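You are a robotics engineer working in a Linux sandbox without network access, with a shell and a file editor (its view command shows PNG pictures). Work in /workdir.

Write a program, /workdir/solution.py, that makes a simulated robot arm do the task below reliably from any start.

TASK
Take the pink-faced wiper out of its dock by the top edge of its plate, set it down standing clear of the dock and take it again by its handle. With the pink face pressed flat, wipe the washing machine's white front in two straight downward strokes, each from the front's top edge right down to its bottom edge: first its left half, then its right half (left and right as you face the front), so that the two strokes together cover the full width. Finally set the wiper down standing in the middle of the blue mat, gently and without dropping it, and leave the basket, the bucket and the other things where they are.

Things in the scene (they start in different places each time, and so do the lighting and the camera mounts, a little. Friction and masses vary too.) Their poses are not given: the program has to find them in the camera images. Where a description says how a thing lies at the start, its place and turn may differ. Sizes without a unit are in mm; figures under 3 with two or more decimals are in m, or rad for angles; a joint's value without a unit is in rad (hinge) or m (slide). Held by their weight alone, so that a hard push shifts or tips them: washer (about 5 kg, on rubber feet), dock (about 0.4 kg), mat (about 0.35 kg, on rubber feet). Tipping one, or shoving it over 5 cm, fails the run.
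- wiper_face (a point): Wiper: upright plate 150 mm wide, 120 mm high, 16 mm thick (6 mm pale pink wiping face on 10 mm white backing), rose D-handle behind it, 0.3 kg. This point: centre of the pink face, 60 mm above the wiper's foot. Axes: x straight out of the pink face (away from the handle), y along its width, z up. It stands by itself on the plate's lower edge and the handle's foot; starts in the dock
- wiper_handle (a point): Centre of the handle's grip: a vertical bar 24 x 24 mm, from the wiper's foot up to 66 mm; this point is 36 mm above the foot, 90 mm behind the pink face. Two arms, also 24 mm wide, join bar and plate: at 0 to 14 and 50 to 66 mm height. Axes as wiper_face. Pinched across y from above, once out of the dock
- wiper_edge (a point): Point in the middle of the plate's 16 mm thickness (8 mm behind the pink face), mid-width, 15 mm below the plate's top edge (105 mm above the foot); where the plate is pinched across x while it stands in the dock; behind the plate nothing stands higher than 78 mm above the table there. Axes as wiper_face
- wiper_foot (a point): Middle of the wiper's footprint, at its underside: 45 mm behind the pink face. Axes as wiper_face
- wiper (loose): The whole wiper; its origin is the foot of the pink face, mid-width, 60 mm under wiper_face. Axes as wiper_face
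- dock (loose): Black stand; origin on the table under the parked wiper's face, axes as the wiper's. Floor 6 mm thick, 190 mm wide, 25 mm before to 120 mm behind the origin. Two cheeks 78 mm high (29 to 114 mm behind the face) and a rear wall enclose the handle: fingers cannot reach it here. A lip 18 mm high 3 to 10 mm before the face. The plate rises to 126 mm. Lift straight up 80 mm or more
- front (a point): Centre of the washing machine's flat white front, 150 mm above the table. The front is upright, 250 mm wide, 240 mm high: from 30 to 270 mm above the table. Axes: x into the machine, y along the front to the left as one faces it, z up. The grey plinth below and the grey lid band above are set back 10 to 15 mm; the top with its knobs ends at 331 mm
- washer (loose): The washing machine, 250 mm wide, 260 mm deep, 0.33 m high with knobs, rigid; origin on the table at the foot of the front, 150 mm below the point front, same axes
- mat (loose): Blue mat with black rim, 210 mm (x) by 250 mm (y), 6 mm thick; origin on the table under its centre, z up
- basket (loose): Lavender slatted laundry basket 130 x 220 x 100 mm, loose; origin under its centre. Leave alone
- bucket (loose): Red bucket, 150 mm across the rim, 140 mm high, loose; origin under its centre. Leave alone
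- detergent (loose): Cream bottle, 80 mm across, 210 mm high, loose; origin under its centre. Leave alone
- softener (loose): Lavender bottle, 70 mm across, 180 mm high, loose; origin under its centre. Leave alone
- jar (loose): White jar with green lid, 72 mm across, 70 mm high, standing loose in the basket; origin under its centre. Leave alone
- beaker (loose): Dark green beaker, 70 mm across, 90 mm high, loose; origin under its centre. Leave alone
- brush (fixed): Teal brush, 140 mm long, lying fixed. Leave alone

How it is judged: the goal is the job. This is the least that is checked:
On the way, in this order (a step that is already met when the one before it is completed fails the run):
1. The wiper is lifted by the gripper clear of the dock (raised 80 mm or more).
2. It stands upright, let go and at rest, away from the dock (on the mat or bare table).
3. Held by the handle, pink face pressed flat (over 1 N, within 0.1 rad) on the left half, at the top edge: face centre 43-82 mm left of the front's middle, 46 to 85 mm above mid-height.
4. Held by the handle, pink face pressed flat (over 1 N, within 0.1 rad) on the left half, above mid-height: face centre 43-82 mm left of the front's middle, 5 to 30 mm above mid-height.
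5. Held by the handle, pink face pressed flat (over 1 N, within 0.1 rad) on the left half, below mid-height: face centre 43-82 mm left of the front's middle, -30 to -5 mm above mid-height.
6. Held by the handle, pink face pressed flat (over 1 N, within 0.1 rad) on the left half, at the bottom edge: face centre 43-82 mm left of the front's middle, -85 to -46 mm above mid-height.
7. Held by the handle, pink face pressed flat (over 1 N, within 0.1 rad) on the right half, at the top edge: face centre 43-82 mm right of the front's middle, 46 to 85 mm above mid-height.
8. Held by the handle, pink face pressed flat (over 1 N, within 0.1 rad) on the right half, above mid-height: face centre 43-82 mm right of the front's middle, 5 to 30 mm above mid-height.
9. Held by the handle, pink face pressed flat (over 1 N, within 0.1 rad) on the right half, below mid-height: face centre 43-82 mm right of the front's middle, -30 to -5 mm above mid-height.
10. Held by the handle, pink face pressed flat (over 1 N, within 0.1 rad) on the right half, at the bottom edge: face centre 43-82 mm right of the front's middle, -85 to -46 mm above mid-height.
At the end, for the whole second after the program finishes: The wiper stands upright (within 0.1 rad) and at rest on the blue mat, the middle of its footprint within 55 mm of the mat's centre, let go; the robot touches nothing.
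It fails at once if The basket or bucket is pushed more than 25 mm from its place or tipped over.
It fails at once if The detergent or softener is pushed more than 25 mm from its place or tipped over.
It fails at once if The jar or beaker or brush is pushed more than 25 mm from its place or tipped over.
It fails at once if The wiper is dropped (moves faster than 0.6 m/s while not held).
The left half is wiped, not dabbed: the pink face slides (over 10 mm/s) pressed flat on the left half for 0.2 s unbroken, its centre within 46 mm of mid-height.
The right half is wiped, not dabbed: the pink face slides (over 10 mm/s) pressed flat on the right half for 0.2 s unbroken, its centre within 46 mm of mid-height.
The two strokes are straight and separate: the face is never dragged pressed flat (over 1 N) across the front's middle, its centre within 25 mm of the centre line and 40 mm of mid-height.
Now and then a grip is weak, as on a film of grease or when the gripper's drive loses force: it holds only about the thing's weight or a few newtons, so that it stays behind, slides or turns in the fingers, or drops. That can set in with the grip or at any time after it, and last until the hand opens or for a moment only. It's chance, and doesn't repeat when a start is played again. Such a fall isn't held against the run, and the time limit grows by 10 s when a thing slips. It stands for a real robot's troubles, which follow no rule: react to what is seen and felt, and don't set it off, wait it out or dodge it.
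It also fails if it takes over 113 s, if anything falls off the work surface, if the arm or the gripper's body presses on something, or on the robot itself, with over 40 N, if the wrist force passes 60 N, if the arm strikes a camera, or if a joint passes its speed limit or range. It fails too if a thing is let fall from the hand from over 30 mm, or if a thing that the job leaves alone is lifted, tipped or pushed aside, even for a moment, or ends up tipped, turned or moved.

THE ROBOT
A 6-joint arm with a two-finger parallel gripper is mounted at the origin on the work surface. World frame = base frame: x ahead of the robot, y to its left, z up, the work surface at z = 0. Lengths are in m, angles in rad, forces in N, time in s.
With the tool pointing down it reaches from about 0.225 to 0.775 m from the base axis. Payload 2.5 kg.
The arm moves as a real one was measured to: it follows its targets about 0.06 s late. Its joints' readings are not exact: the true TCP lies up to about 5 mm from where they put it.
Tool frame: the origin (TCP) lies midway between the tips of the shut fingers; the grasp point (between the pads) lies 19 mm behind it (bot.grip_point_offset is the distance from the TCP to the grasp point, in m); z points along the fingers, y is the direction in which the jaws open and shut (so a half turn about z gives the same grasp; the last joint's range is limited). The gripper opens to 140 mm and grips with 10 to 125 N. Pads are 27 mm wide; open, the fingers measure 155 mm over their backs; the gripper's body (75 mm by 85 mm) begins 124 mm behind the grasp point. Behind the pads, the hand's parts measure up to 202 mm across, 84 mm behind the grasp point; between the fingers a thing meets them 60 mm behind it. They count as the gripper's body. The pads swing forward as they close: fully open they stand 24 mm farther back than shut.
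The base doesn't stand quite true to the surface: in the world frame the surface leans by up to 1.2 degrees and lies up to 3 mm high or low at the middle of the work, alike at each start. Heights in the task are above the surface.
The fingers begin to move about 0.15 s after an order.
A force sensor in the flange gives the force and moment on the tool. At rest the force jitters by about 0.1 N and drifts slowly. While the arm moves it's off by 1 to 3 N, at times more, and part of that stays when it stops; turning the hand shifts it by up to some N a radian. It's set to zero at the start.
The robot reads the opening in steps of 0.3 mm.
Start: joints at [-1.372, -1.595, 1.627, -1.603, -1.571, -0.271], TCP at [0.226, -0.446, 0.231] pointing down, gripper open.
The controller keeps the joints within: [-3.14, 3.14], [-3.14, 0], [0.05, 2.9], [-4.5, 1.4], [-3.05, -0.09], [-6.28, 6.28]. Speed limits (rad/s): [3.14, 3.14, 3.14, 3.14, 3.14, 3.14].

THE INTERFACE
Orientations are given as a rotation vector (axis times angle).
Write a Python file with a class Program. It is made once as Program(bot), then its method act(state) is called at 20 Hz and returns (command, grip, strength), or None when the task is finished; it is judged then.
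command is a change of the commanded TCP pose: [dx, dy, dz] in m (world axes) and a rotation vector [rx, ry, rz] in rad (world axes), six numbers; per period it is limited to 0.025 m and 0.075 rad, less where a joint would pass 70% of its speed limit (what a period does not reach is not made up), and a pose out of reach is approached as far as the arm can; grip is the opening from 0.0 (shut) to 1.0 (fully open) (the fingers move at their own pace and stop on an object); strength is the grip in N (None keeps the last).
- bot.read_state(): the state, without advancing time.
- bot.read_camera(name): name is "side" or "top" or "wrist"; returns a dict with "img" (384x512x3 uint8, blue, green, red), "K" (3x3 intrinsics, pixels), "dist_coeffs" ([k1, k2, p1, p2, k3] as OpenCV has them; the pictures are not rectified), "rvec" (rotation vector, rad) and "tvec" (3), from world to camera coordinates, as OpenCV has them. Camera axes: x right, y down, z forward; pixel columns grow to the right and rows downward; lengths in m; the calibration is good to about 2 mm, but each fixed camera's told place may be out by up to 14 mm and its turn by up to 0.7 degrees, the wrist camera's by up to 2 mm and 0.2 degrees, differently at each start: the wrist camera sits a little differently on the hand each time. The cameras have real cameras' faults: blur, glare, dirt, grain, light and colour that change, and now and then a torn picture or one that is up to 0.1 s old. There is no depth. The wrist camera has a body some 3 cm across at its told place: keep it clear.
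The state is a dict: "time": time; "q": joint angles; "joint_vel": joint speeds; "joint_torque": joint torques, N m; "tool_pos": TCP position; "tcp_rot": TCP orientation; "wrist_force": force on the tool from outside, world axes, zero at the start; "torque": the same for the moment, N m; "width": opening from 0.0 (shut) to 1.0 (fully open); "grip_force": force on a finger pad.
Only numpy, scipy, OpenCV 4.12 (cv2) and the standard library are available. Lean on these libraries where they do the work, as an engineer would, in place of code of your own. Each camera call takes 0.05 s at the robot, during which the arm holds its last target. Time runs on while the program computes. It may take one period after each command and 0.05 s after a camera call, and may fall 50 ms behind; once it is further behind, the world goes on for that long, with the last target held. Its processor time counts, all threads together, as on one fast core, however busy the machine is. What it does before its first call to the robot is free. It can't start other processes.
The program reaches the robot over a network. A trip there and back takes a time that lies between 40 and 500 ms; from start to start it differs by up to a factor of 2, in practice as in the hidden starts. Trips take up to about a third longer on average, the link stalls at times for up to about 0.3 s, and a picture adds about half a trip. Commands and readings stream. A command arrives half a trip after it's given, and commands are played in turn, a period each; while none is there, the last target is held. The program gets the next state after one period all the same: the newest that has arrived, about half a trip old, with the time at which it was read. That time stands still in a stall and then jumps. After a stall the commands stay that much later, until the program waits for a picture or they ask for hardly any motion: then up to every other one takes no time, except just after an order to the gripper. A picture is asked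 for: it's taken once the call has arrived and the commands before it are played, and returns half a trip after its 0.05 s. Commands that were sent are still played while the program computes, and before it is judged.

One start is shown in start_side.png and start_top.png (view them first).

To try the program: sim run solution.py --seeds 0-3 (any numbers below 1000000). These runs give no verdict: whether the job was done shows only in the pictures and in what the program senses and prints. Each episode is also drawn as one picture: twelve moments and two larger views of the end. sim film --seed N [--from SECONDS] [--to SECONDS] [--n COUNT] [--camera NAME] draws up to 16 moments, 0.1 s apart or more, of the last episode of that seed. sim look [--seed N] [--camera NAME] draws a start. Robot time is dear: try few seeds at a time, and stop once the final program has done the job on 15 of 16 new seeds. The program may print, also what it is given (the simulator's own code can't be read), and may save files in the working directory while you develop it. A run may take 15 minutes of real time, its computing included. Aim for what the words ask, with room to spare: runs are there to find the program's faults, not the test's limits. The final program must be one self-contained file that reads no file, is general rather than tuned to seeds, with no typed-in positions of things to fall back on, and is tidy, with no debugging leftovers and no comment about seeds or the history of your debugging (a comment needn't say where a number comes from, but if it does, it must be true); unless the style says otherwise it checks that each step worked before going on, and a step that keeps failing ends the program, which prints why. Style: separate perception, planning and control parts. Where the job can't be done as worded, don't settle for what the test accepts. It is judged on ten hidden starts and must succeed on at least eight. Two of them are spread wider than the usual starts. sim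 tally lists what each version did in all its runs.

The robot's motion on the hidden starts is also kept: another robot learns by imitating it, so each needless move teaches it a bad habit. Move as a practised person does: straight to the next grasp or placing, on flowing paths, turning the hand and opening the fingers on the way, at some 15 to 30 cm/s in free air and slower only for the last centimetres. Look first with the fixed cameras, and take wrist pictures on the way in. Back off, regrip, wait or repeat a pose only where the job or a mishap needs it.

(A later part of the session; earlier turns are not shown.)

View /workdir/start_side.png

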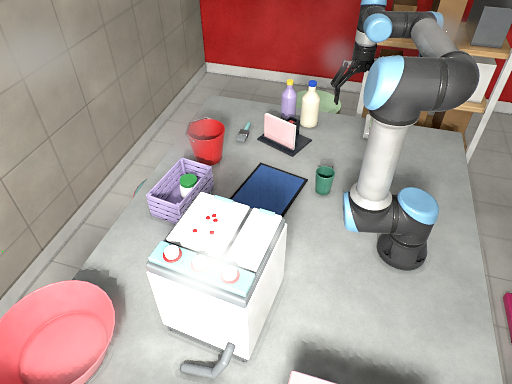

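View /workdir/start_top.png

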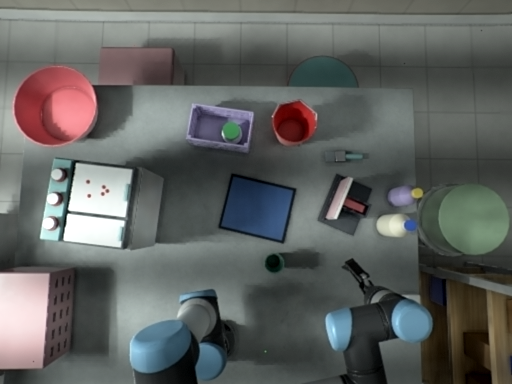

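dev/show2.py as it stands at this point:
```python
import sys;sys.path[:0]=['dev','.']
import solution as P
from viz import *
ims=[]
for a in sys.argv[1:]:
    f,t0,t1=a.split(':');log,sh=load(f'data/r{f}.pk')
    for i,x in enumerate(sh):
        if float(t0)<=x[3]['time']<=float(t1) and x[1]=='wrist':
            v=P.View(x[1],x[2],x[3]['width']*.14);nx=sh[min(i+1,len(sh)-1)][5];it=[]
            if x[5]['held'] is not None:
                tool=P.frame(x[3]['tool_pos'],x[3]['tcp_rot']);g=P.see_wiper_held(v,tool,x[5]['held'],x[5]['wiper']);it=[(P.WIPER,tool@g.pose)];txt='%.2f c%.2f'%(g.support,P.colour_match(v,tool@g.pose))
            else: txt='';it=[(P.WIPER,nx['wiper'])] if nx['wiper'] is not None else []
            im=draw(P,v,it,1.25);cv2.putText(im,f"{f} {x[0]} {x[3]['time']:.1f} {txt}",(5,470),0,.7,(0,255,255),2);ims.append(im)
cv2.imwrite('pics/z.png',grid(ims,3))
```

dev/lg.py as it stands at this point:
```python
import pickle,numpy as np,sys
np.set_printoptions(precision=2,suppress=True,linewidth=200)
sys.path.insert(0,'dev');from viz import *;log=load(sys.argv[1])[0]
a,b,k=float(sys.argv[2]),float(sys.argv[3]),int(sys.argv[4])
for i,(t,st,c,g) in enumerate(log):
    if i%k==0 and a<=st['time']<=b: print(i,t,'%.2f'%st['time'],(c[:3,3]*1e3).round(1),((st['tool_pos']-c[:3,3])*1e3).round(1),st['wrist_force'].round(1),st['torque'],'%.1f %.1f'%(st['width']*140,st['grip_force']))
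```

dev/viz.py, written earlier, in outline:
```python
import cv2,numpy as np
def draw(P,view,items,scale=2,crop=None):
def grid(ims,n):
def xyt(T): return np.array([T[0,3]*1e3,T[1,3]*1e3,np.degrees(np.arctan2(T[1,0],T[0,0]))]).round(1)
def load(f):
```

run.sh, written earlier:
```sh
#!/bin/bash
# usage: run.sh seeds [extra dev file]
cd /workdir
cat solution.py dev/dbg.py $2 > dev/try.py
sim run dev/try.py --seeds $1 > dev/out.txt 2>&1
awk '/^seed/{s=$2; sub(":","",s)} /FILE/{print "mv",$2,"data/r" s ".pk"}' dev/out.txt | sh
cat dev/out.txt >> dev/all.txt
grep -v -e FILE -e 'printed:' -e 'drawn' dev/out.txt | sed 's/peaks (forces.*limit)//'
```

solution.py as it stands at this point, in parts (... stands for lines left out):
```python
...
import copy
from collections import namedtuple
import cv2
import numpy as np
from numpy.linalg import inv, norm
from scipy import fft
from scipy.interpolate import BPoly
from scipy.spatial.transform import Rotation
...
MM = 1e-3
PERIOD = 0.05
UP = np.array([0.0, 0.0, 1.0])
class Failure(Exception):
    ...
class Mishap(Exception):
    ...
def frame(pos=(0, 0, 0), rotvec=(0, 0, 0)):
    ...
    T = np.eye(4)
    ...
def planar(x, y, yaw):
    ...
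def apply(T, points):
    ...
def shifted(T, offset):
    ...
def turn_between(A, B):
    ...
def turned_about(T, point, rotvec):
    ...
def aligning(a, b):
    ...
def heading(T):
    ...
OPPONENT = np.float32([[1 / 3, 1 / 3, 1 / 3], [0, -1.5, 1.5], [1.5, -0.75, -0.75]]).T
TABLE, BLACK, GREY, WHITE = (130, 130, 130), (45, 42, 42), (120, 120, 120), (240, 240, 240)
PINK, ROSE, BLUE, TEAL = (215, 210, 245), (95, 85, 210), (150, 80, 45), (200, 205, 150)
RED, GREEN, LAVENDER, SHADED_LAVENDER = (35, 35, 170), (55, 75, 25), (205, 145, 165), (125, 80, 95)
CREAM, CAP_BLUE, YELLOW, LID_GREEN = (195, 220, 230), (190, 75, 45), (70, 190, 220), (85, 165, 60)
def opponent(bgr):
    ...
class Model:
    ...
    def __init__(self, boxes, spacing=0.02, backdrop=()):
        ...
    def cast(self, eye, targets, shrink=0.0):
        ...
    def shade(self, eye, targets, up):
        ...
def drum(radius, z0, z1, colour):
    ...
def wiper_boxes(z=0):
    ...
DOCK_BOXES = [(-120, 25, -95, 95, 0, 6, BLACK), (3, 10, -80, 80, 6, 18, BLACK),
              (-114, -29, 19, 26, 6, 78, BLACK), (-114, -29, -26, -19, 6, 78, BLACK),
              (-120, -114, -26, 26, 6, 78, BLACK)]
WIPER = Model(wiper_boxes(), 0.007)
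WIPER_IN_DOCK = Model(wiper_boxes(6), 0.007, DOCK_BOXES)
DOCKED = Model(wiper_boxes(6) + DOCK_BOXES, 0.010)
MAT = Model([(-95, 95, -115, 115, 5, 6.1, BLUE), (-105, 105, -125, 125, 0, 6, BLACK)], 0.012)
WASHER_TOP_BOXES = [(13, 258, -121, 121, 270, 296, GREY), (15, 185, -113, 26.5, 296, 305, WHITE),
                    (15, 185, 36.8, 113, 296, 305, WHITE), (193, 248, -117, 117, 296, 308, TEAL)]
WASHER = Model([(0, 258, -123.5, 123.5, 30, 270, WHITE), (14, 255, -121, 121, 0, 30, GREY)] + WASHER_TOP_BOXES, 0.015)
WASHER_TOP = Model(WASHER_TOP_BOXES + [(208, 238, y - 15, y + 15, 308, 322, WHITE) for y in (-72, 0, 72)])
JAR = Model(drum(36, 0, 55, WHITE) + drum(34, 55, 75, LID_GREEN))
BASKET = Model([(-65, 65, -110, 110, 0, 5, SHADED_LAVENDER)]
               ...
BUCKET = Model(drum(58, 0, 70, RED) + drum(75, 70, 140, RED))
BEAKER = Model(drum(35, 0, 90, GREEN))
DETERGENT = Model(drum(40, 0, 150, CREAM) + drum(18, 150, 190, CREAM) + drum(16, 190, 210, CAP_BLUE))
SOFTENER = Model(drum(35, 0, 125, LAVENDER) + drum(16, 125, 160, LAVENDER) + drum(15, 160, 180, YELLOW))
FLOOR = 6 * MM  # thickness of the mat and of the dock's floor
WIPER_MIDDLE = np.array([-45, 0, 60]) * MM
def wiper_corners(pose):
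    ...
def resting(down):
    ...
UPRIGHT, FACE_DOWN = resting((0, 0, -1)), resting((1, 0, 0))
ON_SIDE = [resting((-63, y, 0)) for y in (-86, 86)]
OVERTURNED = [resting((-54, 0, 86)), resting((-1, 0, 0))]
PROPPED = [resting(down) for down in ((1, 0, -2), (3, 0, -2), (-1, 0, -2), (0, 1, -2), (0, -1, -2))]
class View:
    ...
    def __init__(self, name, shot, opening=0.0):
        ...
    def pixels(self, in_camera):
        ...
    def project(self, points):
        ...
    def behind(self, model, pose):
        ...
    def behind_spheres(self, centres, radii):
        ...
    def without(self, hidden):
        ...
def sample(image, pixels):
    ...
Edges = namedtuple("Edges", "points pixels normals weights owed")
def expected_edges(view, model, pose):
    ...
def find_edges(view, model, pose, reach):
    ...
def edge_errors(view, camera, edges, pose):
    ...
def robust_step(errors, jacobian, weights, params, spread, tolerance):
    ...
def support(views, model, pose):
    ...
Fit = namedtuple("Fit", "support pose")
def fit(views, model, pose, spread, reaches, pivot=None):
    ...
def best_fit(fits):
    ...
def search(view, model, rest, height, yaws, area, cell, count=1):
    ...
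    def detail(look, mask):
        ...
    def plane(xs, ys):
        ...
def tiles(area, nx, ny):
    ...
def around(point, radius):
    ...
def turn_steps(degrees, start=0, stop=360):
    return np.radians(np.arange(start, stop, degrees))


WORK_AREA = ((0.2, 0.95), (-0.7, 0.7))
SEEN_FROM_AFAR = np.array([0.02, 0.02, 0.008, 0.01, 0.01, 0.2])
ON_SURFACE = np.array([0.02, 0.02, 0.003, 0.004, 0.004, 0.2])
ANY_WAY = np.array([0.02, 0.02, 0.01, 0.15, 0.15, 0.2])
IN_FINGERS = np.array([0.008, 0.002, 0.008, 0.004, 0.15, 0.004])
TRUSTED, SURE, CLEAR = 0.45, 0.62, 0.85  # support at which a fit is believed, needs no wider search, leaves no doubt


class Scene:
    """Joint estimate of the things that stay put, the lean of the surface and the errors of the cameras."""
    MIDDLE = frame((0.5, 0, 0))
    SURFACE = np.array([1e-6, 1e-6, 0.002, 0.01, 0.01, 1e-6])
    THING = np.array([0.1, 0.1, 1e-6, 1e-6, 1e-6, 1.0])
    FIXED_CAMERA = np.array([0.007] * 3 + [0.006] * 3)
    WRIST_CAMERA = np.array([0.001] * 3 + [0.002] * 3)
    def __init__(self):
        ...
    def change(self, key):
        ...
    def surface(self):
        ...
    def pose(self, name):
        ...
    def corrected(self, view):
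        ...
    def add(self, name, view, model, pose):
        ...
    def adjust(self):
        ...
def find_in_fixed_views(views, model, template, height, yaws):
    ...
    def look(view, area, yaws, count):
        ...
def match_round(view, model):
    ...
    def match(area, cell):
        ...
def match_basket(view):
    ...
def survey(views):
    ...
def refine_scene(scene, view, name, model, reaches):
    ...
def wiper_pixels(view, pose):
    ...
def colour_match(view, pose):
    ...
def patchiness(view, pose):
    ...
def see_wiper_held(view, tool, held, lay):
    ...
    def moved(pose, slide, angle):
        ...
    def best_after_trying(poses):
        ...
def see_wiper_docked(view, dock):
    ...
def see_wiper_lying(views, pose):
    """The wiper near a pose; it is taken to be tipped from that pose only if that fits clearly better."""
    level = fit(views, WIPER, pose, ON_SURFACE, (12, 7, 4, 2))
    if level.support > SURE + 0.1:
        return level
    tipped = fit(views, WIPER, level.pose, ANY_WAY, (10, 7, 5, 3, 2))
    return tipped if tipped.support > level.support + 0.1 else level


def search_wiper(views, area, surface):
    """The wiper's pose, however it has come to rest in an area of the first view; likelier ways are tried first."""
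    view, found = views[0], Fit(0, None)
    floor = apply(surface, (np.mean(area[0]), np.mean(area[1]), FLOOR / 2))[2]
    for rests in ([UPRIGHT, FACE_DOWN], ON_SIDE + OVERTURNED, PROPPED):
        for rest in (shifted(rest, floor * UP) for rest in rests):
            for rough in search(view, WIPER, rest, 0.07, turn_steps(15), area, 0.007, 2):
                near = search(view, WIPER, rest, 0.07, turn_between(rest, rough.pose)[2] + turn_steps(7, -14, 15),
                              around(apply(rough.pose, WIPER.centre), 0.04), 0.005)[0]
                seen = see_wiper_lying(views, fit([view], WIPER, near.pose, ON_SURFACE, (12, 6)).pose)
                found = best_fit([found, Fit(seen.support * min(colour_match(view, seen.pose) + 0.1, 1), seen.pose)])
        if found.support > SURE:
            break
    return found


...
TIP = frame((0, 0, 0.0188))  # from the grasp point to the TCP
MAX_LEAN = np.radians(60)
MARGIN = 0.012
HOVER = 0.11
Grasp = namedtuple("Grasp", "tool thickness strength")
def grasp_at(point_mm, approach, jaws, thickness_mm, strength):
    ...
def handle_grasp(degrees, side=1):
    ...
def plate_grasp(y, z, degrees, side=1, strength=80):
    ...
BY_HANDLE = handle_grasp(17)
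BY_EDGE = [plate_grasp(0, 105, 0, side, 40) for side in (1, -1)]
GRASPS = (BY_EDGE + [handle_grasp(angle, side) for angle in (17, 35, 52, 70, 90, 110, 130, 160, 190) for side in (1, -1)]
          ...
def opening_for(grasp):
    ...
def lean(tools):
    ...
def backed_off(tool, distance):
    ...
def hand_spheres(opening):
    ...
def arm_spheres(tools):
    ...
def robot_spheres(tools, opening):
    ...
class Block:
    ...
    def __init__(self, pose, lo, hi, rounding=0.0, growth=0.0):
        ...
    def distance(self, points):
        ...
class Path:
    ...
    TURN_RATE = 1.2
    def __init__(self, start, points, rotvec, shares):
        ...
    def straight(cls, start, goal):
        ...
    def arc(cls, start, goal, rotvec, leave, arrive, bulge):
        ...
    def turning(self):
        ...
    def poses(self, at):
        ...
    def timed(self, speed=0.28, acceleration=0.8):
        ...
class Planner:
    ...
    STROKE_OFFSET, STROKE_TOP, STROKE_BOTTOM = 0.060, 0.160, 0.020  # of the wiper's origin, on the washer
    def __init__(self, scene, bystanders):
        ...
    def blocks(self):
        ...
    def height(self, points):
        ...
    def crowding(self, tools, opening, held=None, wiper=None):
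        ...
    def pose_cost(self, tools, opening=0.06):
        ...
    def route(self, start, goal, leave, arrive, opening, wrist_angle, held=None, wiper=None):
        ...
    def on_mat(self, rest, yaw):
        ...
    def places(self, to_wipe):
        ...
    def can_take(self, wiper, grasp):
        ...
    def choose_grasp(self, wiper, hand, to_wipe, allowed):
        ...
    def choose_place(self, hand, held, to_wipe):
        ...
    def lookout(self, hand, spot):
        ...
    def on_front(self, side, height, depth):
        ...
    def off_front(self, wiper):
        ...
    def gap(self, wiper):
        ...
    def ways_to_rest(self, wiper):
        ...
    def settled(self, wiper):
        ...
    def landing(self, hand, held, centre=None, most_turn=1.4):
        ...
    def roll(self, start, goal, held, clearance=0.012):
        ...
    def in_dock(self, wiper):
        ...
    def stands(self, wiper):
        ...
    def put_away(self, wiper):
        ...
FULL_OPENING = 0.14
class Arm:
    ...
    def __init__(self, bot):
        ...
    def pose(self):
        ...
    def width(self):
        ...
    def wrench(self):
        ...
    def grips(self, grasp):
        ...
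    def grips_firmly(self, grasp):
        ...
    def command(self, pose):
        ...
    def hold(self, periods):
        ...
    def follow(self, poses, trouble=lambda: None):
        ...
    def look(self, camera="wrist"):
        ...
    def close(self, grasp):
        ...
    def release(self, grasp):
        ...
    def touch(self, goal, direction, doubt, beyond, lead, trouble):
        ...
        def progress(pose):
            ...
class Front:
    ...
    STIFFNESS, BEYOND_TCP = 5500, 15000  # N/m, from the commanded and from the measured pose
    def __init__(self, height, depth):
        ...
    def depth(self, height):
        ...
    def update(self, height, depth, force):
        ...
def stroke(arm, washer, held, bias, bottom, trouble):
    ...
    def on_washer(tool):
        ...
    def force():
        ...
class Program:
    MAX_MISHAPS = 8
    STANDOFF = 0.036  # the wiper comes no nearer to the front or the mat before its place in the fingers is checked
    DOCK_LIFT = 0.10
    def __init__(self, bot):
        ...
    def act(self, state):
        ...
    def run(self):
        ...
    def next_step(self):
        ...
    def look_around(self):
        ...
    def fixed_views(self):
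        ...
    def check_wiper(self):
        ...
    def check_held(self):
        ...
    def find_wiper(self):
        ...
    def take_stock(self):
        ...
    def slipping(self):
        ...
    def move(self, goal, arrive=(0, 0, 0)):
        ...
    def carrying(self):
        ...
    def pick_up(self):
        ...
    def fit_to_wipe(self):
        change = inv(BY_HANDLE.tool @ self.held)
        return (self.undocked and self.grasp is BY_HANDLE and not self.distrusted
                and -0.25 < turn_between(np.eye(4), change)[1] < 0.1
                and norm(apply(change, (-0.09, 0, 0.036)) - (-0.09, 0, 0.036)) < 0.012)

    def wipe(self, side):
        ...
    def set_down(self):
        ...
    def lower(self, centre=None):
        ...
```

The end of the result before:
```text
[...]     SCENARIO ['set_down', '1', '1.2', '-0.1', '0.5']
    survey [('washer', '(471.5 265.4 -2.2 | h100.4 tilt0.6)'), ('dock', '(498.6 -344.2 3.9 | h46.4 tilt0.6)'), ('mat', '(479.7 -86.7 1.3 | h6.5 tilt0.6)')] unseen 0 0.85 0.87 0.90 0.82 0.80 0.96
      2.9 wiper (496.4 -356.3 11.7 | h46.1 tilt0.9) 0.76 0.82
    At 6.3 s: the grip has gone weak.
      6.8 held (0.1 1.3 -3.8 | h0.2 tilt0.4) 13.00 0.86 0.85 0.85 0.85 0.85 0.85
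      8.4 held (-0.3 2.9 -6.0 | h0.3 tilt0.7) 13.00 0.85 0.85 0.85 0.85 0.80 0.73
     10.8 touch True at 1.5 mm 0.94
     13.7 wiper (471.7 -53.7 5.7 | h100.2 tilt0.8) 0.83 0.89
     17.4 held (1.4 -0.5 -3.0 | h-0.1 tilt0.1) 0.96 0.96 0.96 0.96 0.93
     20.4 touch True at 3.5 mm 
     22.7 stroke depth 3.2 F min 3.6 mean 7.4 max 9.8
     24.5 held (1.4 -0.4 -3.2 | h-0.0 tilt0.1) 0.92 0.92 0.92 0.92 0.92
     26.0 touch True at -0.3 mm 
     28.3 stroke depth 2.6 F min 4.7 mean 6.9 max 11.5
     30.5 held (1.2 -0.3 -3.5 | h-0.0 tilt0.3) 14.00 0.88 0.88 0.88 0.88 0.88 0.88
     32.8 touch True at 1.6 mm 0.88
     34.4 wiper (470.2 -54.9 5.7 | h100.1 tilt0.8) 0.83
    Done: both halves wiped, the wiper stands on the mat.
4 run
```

```bash
cd /workdir && python3 dev/show2.py 24:21:56; python3 dev/lg.py data/r24.pk 44 46.5 3; grep drawn dev/out.txt
```

View /workdir/pics/z.png

```text
768 check_wiper 44.04 [ 594.4 -203.4   27.6] [  1.5 -11.4  39.6] [ 2.5 -0.4 -0.5] [-0.55 -0.12  0.07] 61.9 0.0
771 close 44.16 [ 594.4 -203.2   27.1] [ 0.4 -4.6 16.6] [ 3.4 -3.5 -2.1] [-0.54 -0.12  0.09] 61.9 0.0
774 close 44.35 [ 594.4 -203.2   27.1] [-0.1 -0.1  0.8] [ 4.  -1.9 -0.4] [-0.57 -0.14  0.08] 61.9 0.0
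777 close 44.52 [ 594.4 -203.2   27.1] [-0.  0. -0.] [ 2.7 -1.1 -0.5] [-0.53 -0.12  0.07] 61.9 0.0
780 close 44.67 [ 594.4 -203.2   27.1] [-0.  0. -0.] [ 2.8 -1.5 -0.5] [-0.55 -0.12  0.07] 39.7 0.0
783 wipe 44.82 [ 594.4 -203.2   28.6] [ 0.3 -0.1 -1.2] [ 3.8 -1.7  2.7] [-0.32 -0.33 -0.13] 22.2 78.3
786 wipe 44.92 [ 594.3 -202.9   40.3] [  0.4  -0.5 -12.9] [ 3.6 -1.7  2.9] [-0.33 -0.34 -0.14] 22.2 78.3
789 wipe 45.11 [ 592.3 -196.    62.4] [  2.3  -7.3 -34.8] [ 3.9 -1.5 -2.3] [-0.62 -0.5  -0.17] 22.2 77.9
792 wipe 45.27 [ 587.6 -180.4   93.8] [  6.4 -22.6 -59.3] [ 1.8 -2.1 -3.4] [-1.05 -0.19  0.06] 22.2 77.9
795 wipe 45.42 [ 581.4 -159.5  124.2] [ 11.6 -39.9 -71.8] [ 3.3 -3.7 -4.4] [-1.16 -0.22  0.08] 22.2 77.9
798 wipe 45.53 [ 574.1 -135.   151.6] [ 16.2 -55.6 -77.5] [ 4.7 -2.1 -3.7] [-1.07 -0.22  0.1 ] 22.2 77.9
801 wipe 45.71 [ 565.8 -107.   175.2] [ 18.3 -61.9 -64. ] [ 2.9 -2.6 -3.5] [-0.96 -0.19  0.05] 21.9 79.9
804 wipe 45.86 [556.5 -75.8 193.6] [ 20.8 -70.2 -53.5] [ 4.6 -2.3 -4.4] [-1.   -0.2   0.08] 21.9 79.9
807 wipe 46.00 [546.3 -41.4 203.9] [ 23.7 -79.7 -39.9] [ 4.1 -1.1 -1.6] [-1.01 -0.2   0.1 ] 21.9 79.9
810 wipe 46.15 [536.   -6.8 200.6] [ 25.1 -84.6 -15.4] [ 3.2 -2.1 -3.5] [-0.98 -0.2   0.08] 21.9 79.9
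813 wipe 46.23 [530.   13.5 185.4] [ 26.4 -88.9   8.1] [ 2.5 -2.2 -3.1] [-1.   -0.2   0.07] 21.9 79.9
816 wipe 46.47 [528.4  18.6 176.2] [ 11.6 -38.5  27.5] [ 3.9  0.3 -0.5] [-0.82 -0.15  0.09] 21.9 79.9
seed 24 drawn, picture: /workdir/pics/film_41_24.png
seed 28 drawn, picture: /workdir/pics/film_41_28.png
seed 29 drawn, picture: /workdir/pics/film_41_29.png
seed 30 drawn, picture: /workdir/pics/film_41_30.png
```

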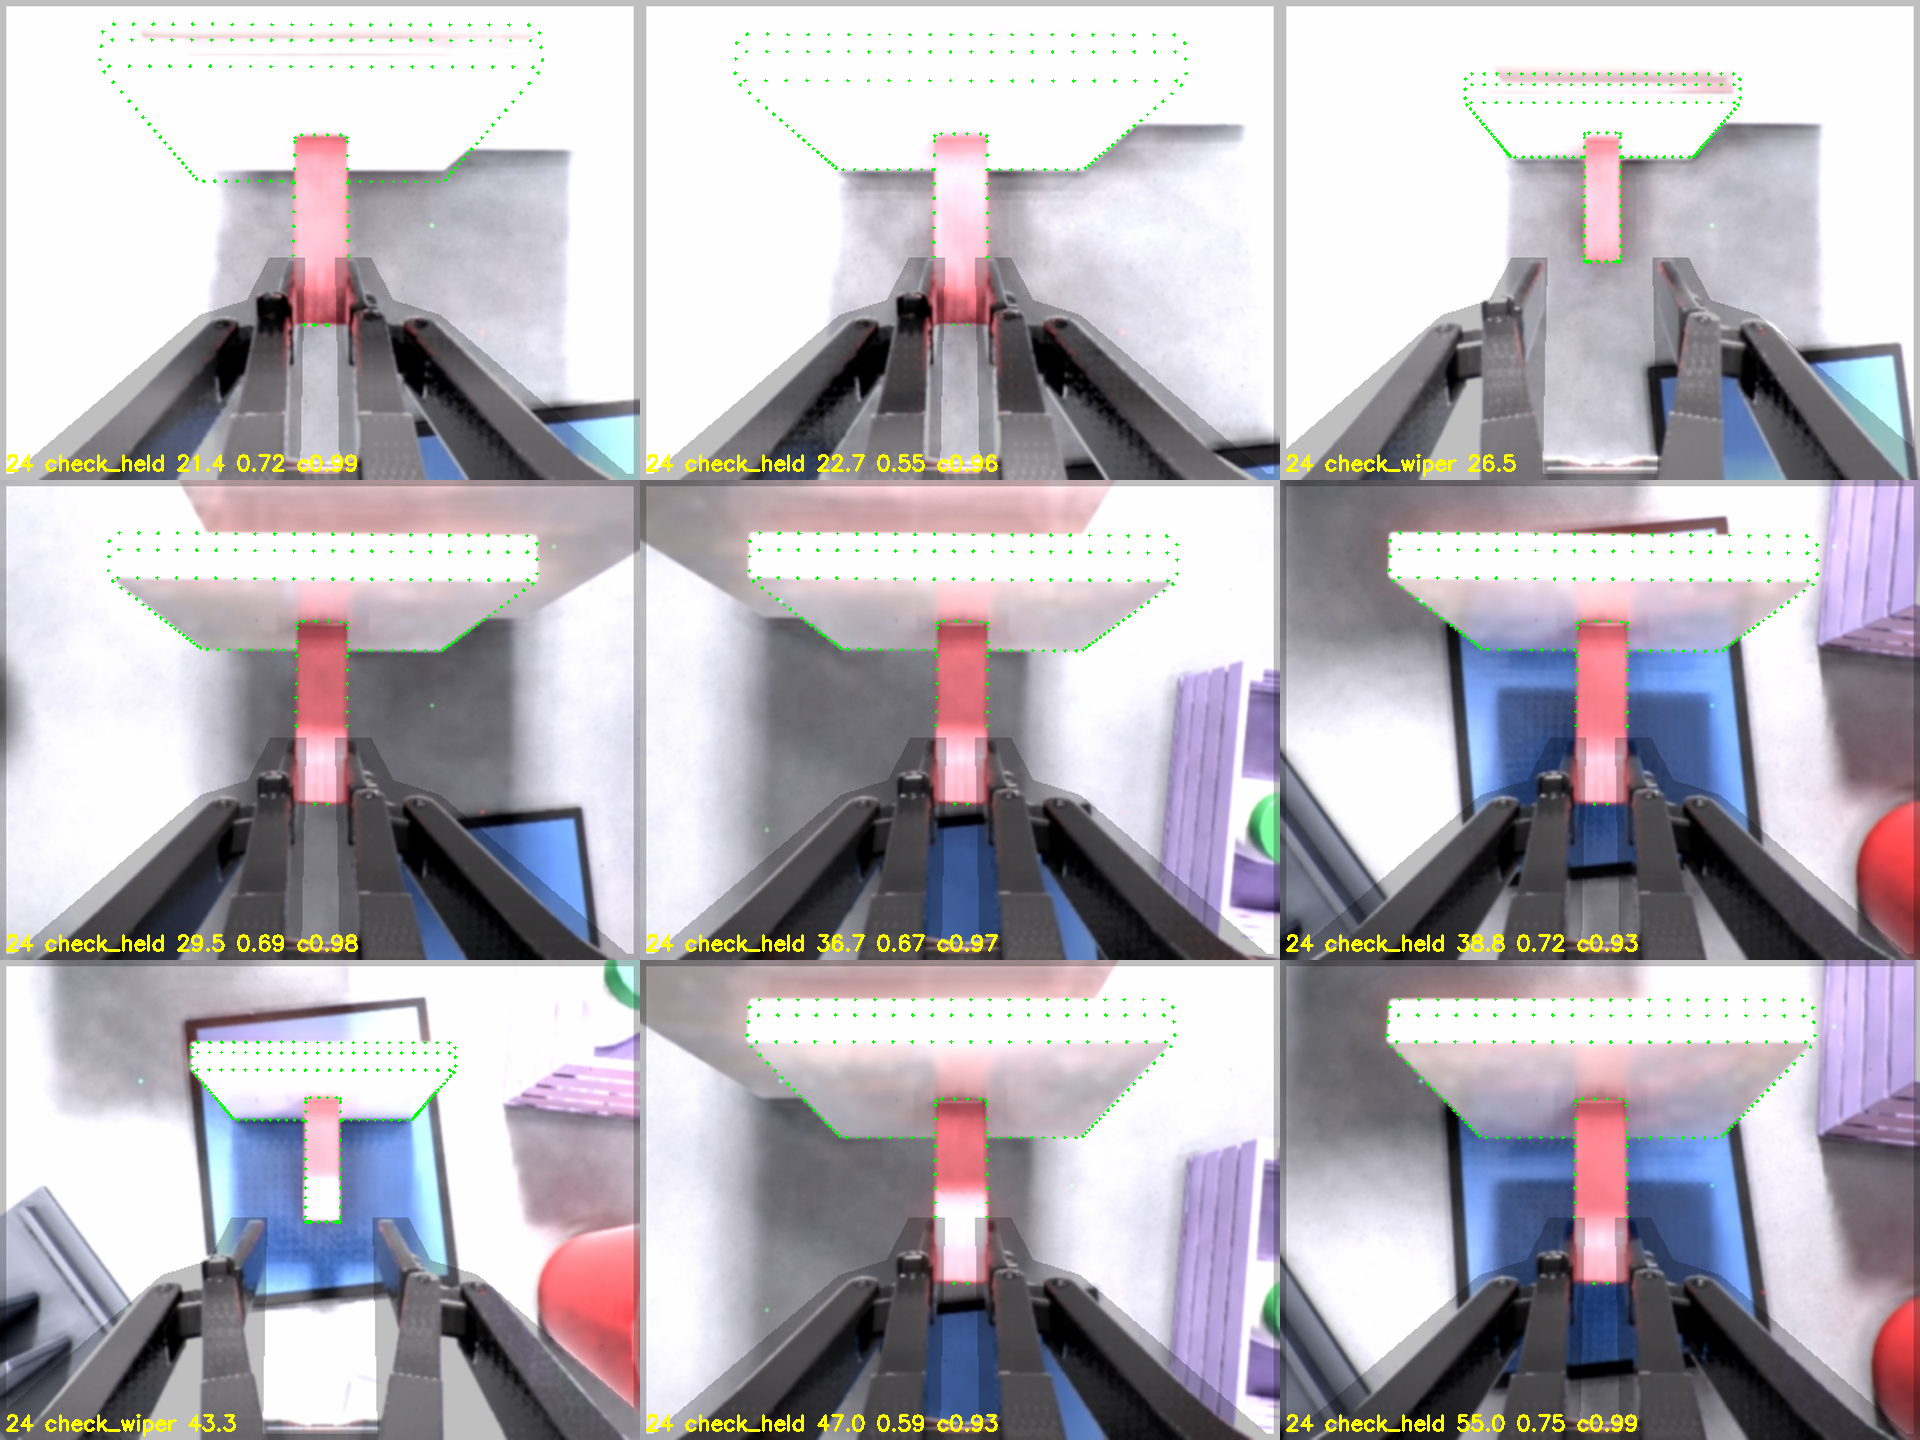

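```bash
cd /workdir && cat > dev/t13.py <<'E'
import sys;sys.path[:0]=['dev','.']
import solution as P
from viz import *
np.set_printoptions(precision=1,suppress=True,linewidth=200)
for f in sys.argv[1:]:
    log,sh=load(f)
    for i,x in enumerate(sh):
        if x[1]!='wrist' or x[0]!='check_wiper' or i<4: continue
        v=P.View(x[1],x[2],x[3]['width']*.14);w=x[5]['wiper'];o=''
        for sz in (.003,.001,.0005):
            g=P.fit([v],P.WIPER,w,np.array([.02,.02,sz,.004,.004,.2]),(12,7,4,2));o+=' %.2f %s'%(g.support,(g.pose-w)[:3,3]*1e3)
        print(f,'%.1f'%x[3]['time'],o)
E
python3 dev/t13.py data/r2[0-9].pk data/r30.pk
```

```text
data/r20.pk 12.2  0.94 [ 0.5  0.1 -0.9] 0.94 [ 0.5  0.1 -0.5] 0.94 [ 0.5  0.  -0.2]
data/r20.pk 32.3  0.95 [-1.2 -1.   0.2] 0.95 [-1.2 -1.   0.1] 0.94 [-1.2 -1.   0. ]
data/r21.pk 12.1  0.89 [ 2.   0.8 -0.2] 0.89 [ 2.   0.8 -0.1] 0.90 [2.  0.8 0.1]
data/r21.pk 30.7  0.89 [-0.5 -1.6  1.4] 0.89 [-0.6 -1.5  0.8] 0.88 [-0.7 -1.4  0.2]
data/r22.pk 12.0  0.93 [ 0.9  0.3 -1.1] 0.93 [ 0.9  0.2 -0.7] 0.93 [ 0.8  0.2 -0.2]
data/r22.pk 30.8  0.93 [-0.3 -1.1 -0.3] 0.93 [-0.4 -1.2 -0.2] 0.93 [-0.4 -1.2 -0. ]
data/r23.pk 11.8  0.80 [ 1.4 -1.7  0.4] 0.80 [ 1.4 -1.7  0.3] 0.80 [ 1.4 -1.7  0.1]
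data/r23.pk 31.6  0.79 [-0.4 -1.8  1.6] 0.79 [-0.4 -1.7  0.9] 0.79 [-0.4 -1.5  0.3]
data/r24.pk 12.2  0.73 [-1.5 -0.1  0.3] 0.73 [-1.5 -0.1  0.2] 0.73 [-1.5 -0.1  0.2]
data/r24.pk 26.5  0.68 [-0.4 -1.6 10.9] 0.62 [-0.1 -1.5  0.5] 0.62 [-0.3 -1.6  0.2]
data/r24.pk 43.3  0.70 [ 0.2 -1.7  1.3] 0.70 [ 0.2 -1.6  0.7] 0.69 [ 0.1 -1.6  0.3]
data/r24.pk 59.2  0.72 [ 0.4 -1.7  1.6] 0.72 [ 0.3 -1.7  0.9] 0.71 [ 0.3 -1.6  0.4]
data/r25.pk 15.1  0.92 [ 3.2 -0.3  1. ] 0.91 [ 3.2 -0.4  0.5] 0.91 [ 3.2 -0.5  0.3]
data/r25.pk 22.6  0.92 [ 0.7  1.  -0.4] 0.92 [ 0.7  1.  -0.1] 0.92 [0.7 1.1 0. ]
data/r25.pk 35.5  0.92 [-2.2 -6.   1. ] 0.91 [-2.1 -5.9  0.5] 0.91 [-2.1 -5.8  0.2]
data/r25.pk 54.7  0.92 [-0.8 -1.1  1.4] 0.91 [-0.9 -1.   0.9] 0.91 [-0.9 -0.9  0.4]
data/r26.pk 14.3  0.65 [ 4.  -3.8  4.2] 0.64 [ 3.8 -3.8  0.4] 0.64 [ 3.7 -3.8  0.1]
data/r26.pk 23.2  0.95 [ 2.1 -1.9 -0.4] 0.95 [ 2.1 -1.9 -0.3] 0.95 [ 2.1 -2.  -0.1]
data/r26.pk 30.6  0.93 [0.4 0.6 0.4] 0.93 [0.4 0.6 0.3] 0.93 [0.4 0.5 0.1]
data/r26.pk 38.1  0.96 [-0.1 -0.3  2.6] 0.95 [ 0.3 -0.8  1.7] 0.94 [ 0.8 -1.4  0.8]
data/r26.pk 47.7  0.94 [ 1.3 -2.7  0.6] 0.94 [ 1.3 -2.7  0.4] 0.93 [ 1.3 -2.7  0.1]
data/r27.pk 13.2  0.88 [ 0.9  1.8 -0.3] 0.88 [ 0.9  1.8 -0.1] 0.88 [0.9 1.8 0. ]
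data/r27.pk 46.5  0.86 [-0.4 -1.6  1. ] 0.85 [-0.4 -1.5  0.6] 0.85 [-0.3 -1.5  0.2]
data/r28.pk 10.6  0.91 [-0.3 -0.8  2.6] 0.90 [-0.3 -1.4  1.8] 0.88 [-0.2 -2.1  0.9]
data/r28.pk 20.0  0.97 [ 0.4 -2.9 -1.1] 0.97 [ 0.3 -2.9 -0.8] 0.97 [ 0.3 -2.9 -0.3]
data/r28.pk 26.8  0.98 [-0.4 -1.  -0.8] 0.98 [-0.4 -1.1 -0.5] 0.98 [-0.4 -1.1 -0.2]
data/r28.pk 45.0  0.97 [-0.5 -0.8 -0.6] 0.98 [-0.5 -0.8 -0.4] 0.98 [-0.5 -0.9 -0.1]
data/r29.pk 13.5  0.86 [ 0.8 -1.6  0.8] 0.86 [ 0.8 -1.6  0.5] 0.86 [ 0.8 -1.5  0.2]
data/r29.pk 33.6  0.97 [ 2.5 -0.3 -1.4] 0.97 [ 2.5 -0.4 -0.5] 0.97 [ 2.5 -0.4 -0.1]
data/r29.pk 41.9  0.97 [2.2 0.5 2.5] 0.97 [ 2.2 -0.1  1.8] 0.95 [ 2.2 -0.8  0.9]
data/r29.pk 51.3  0.85 [ 1.  -3.1  1.9] 0.86 [ 1.  -3.3  1.4] 0.84 [ 1.  -3.1  0.6]
data/r30.pk 13.7  0.83 [ 0.8 -0.2  0.4] 0.83 [ 0.8 -0.2  0.3] 0.83 [ 0.7 -0.2  0.2]
data/r30.pk 34.4  0.83 [-0.6 -1.6  1.6] 0.83 [-0.6 -1.5  0.9] 0.82 [-0.7 -1.5  0.4]
```

```bash
cd /workdir && python3 - <<'E'
s=open('solution.py').read()
s=s.replace("ANY_WAY = np","AT_REST = np.array([0.02, 0.02, 0.001, 0.004, 0.004, 0.2])\nANY_WAY = np")
s=s.replace("fit(views, WIPER, pose, ON_SURFACE, (12, 7, 4, 2))","fit(views, WIPER, pose, AT_REST, (12, 7, 4, 2))")
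s=s.replace("fit([view], WIPER, near.pose, ON_SURFACE, (12, 6))","fit([view], WIPER, near.pose, AT_REST, (12, 6))")
s=s.replace("- (-0.09, 0, 0.036)) < 0.012)","- (-0.09, 0, 0.036)) < 0.018)")
open('solution.py','w').write(s)
E
touch "dev/scen/1_wipe,1,0.6,-0.15,0.22" "dev/scen/2_wipe,2,0.5,-0.15,0.3" "dev/scen/3_set_down,1,0.25,6,0.3" "dev/scen/4_set_down,1,0.62,6,0.5"
dev/run.sh 31-34 dev/inject.py
```

```text
seed 31: ran (62.93 s, 0.96 s of it while the program computed)
  : {'wrist_N': 17.95, 'joint_speed': 0.45}
    SCENARIO ['wipe', '2', '0.5', '-0.15', '0.3']
    survey [('washer', '(529.2 215.3 -0.7 | h96.7 tilt0.5)'), ('dock', '(505.5 -353.3 3.4 | h50.2 tilt0.5)'), ('mat', '(560.7 -0.5 1.0 | h8.5 tilt0.5)')] unseen 0 8.00 0.98 0.98 0.93 0.75 0.74 0.65
      2.7 wiper (499.4 -364.1 8.5 | h49.9 tilt0.8) 0.80 0.94
      7.4 held (-2.1 2.5 -1.9 | h0.1 tilt1.3) 0.90 0.90 0.90 0.90 0.91
      9.1 touch True at 0.4 mm 0.97
     12.0 wiper (556.5 37.2 4.3 | h96.5 tilt0.6) 0.96 0.97
     15.3 held (0.6 -1.6 -0.6 | h0.2 tilt0.5) 0.95 0.95 0.95 0.65 0.66
     17.7 touch True at 2.0 mm 
     19.9 stroke depth 1.8 F min 3.8 mean 7.0 max 12.7
    At 20.9 s: the grip has gone weak.
     21.4 held (-103.1 -2.4 -56.3 | h0.1 tilt67.7) 56.00 0.79 0.79 0.79 0.79 0.79 0.79
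     25.8 touch True at -2.9 mm 
     27.3 wiper (570.3 58.3 4.5 | h-73.6 tilt90.8) 0.99 0.88
     30.4 held (-1.5 -1.9 0.7 | h-0.0 tilt0.8) 0.95 0.95 0.95 0.98 0.98
     31.7 touch True at -1.0 mm 0.97
     37.1 wiper (535.5 -63.7 6.0 | h-78.3 tilt90.7) 0.88 0.89
     41.9 held (4.5 2.1 -6.0 | h0.0 tilt2.4) 13.00 0.84 0.81 0.80 0.78 0.77 0.77
     44.6 touch True at 4.0 mm 0.89
     49.9 wiper (561.7 28.3 4.2 | h95.9 tilt0.8) 0.95 0.97
     53.3 held (0.7 -1.6 -0.5 | h0.2 tilt0.4) 0.93 0.93 0.93 0.64 0.64
     54.6 touch True at -1.1 mm 
     56.9 stroke depth 0.2 F min 5.0 mean 6.6 max 12.6
     58.6 held (0.6 -1.6 -0.5 | h0.2 tilt0.3) 0.97 0.97 0.97 0.97 0.97 0.22
     60.1 touch True at -0.3 mm 0.94
     61.6 wiper (555.5 36.1 4.1 | h96.4 tilt0.8) 0.95
    Done: both halves wiped, the wiper stands on the mat.
seed 32: ran (40.03 s, 1.06 s of it while the program computed)
  : {'wrist_N': 23.14, 'joint_speed': 0.26}
    SCENARIO ['set_down', '1', '0.62', '6', '0.5']
    survey [('washer', '(479.8 284.4 -1.2 | h92.3 tilt0.3)'), ('dock', '(515.4 -344.1 2.1 | h78.8 tilt0.3)'), ('mat', '(473.0 35.0 0.1 | h-0.3 tilt0.3)')] unseen 0 8.00 1.00 0.97 0.94 0.90 0.81 0.70
      3.0 wiper (510.0 -364.2 8.4 | h78.1 tilt0.8) 0.82 0.87
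    At 5.5 s: the grip has gone weak.
    At 6.7 s: the wiper has left the fingers.
      7.8 FOUND (504.1 -316.1 2.1 | h-32.7 tilt90.1) 67.00 0.87 0.80 0.75 0.74 0.52 0.37
     11.6 wiper (505.7 -315.5 3.0 | h-118.2 tilt90.3) 0.93 0.00
     16.7 held (-0.1 -0.5 -0.0 | h-0.2 tilt0.4) 13.00 0.83 0.83 0.83 0.83 0.83 0.83
     18.6 touch True at 0.8 mm 0.90
     21.0 wiper (468.5 57.2 4.4 | h91.0 tilt0.9) 0.87 0.91
     24.3 held (1.3 -0.2 -1.3 | h-0.2 tilt0.2) 0.92 0.92 0.92 0.91 0.58
     25.8 touch True at -3.1 mm 
     28.2 stroke depth -3.5 F min 5.6 mean 7.7 max 13.7
     30.2 held (1.3 -0.2 -1.3 | h-0.2 tilt0.2) 0.93 0.93 0.93 0.93 0.93
     31.6 touch True at 0.5 mm 
     33.9 stroke depth -3.4 F min 4.9 mean 7.5 max 14.6
     35.6 held (1.2 -0.2 -1.4 | h-0.2 tilt0.3) 0.95 0.94 0.94 0.94 0.94 0.17
     37.2 touch True at -0.4 mm 0.89
     38.7 wiper (466.9 57.9 4.3 | h92.0 tilt0.9) 0.88
    Done: both halves wiped, the wiper stands on the mat.
seed 33: ran (59.54 s, 1.02 s of it while the program computed)
  : {'wrist_N': 18.4, 'joint_speed': 0.47}
    SCENARIO ['wipe', '1', '0.6', '-0.15', '0.22']
    survey [('washer', '(496.8 131.1 -1.3 | h90.1 tilt0.5)'), ('dock', '(562.5 -375.9 3.5 | h70.8 tilt0.5)'), ('mat', '(474.9 -66.6 0.5 | h30.8 tilt0.5)')] unseen 0 7.00 0.98 0.98 0.94 0.91 0.91 0.86
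      3.4 wiper (568.0 -380.9 10.9 | h70.7 tilt0.8) 0.83 0.85
      8.1 held (-0.2 3.5 -2.3 | h0.0 tilt2.7) 13.00 0.74 0.73 0.73 0.73 0.73 0.67
     10.2 touch True at -2.6 mm 0.95
     13.3 wiper (480.6 -24.8 5.7 | h90.2 tilt0.7) 0.87 0.94
    At 16.2 s: the grip has gone weak.
     16.8 held (-144.3 0.3 -51.2 | h178.9 tilt91.9) 48.00 0.98 0.98 0.98 0.98 0.98 0.97
     19.2 held (-144.1 0.1 -53.4 | h178.7 tilt90.8) 0.97 0.97 0.97 0.90 0.97
     21.0 touch True at -0.3 mm 0.90
     23.9 wiper (429.4 -101.6 4.8 | h-74.1 tilt90.2) 0.96 0.91
    At 25.8 s: the grip has gone weak.
     26.4 held (13.7 -0.2 0.0 | h-0.0 tilt0.2) 0.70 0.70 0.70 0.70 0.70 0.97
     28.2 wiper (430.0 -102.0 4.7 | h-67.9 tilt90.1) 0.97 0.91
     33.3 held (0.2 0.1 0.2 | h-0.0 tilt0.5) 13.00 0.78 0.78 0.78 0.78 0.78 0.78
     35.2 touch True at -0.8 mm 0.91
     37.7 wiper (482.0 -27.5 5.2 | h89.5 tilt0.9) 0.90 0.93
     41.0 held (1.2 -0.4 -1.8 | h-0.1 tilt0.2) 0.93 0.93 0.93 0.93 0.58
     44.0 touch True at 1.6 mm 
     46.5 stroke depth 1.4 F min 3.4 mean 7.5 max 15.0
     48.4 held (1.2 -0.4 -2.0 | h-0.2 tilt0.2) 0.97 0.97 0.97 0.97 0.97
     50.2 touch True at 0.5 mm 
     52.5 stroke depth 1.7 F min 3.0 mean 6.8 max 12.0
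     54.4 held (1.1 -0.2 -1.9 | h-0.2 tilt0.3) 14.00 0.94 0.94 0.94 0.94 0.94 0.94
     56.4 touch True at 0.2 mm 0.94
     58.1 wiper (479.6 -26.3 5.1 | h89.9 tilt0.9) 0.91
    Done: both halves wiped, the wiper stands on the mat.
seed 34: ran (43.24 s, 0.72 s of it while the program computed)
  : {'wrist_N': 19.93, 'joint_speed': 0.29}
    SCENARIO ['set_down', '1', '0.25', '6', '0.3']
    survey [('washer', '(401.8 165.2 -1.7 | h101.4 tilt0.6)'), ('dock', '(458.7 -305.1 3.2 | h91.5 tilt0.6)'), ('mat', '(483.0 -73.7 0.9 | h1.1 tilt0.6)')] unseen 0 0.86 0.94 0.93 0.91 1.00 1.00
      3.2 wiper (462.1 -311.6 10.4 | h91.4 tilt0.9) 0.81 0.84
    At 5.6 s: the grip has gone weak.
    At 6.2 s: the wiper has left the fingers.
      7.4 FOUND (456.4 -321.4 6.7 | h-41.0 tilt90.3) 12.00 0.72 0.72 0.67 0.65 0.64 0.54
     11.5 wiper (458.1 -324.3 26.1 | h-89.0 tilt101.9) 0.61 0.87
     17.3 held (-0.0 0.2 1.0 | h-0.1 tilt0.6) 13.00 0.77 0.77 0.77 0.76 0.76 0.76
     19.9 touch True at 1.1 mm 0.93
     22.2 wiper (478.0 -39.6 4.6 | h100.9 tilt1.0) 0.86 0.94
     25.7 held (1.1 0.1 -1.5 | h-0.1 tilt0.2) 0.92 0.92 0.92 0.90 0.62
     27.8 touch True at -2.0 mm 
     30.3 stroke depth -2.3 F min 4.3 mean 7.4 max 13.4
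     32.2 held (1.2 0.1 -1.7 | h-0.2 tilt0.2) 0.96 0.96 0.96 0.96 0.96
     34.0 touch True at 0.6 mm 
     36.3 stroke depth -2.2 F min 5.1 mean 7.4 max 12.9
     38.3 held (1.2 -0.1 -2.0 | h-0.2 tilt0.2) 0.95 0.95 0.95 0.95 0.95 0.14
     40.2 touch True at 0.2 mm 0.94
     41.8 wiper (476.7 -38.5 4.4 | h101.3 tilt1.0) 0.87
    Done: both halves wiped, the wiper stands on the mat.
4 run
```

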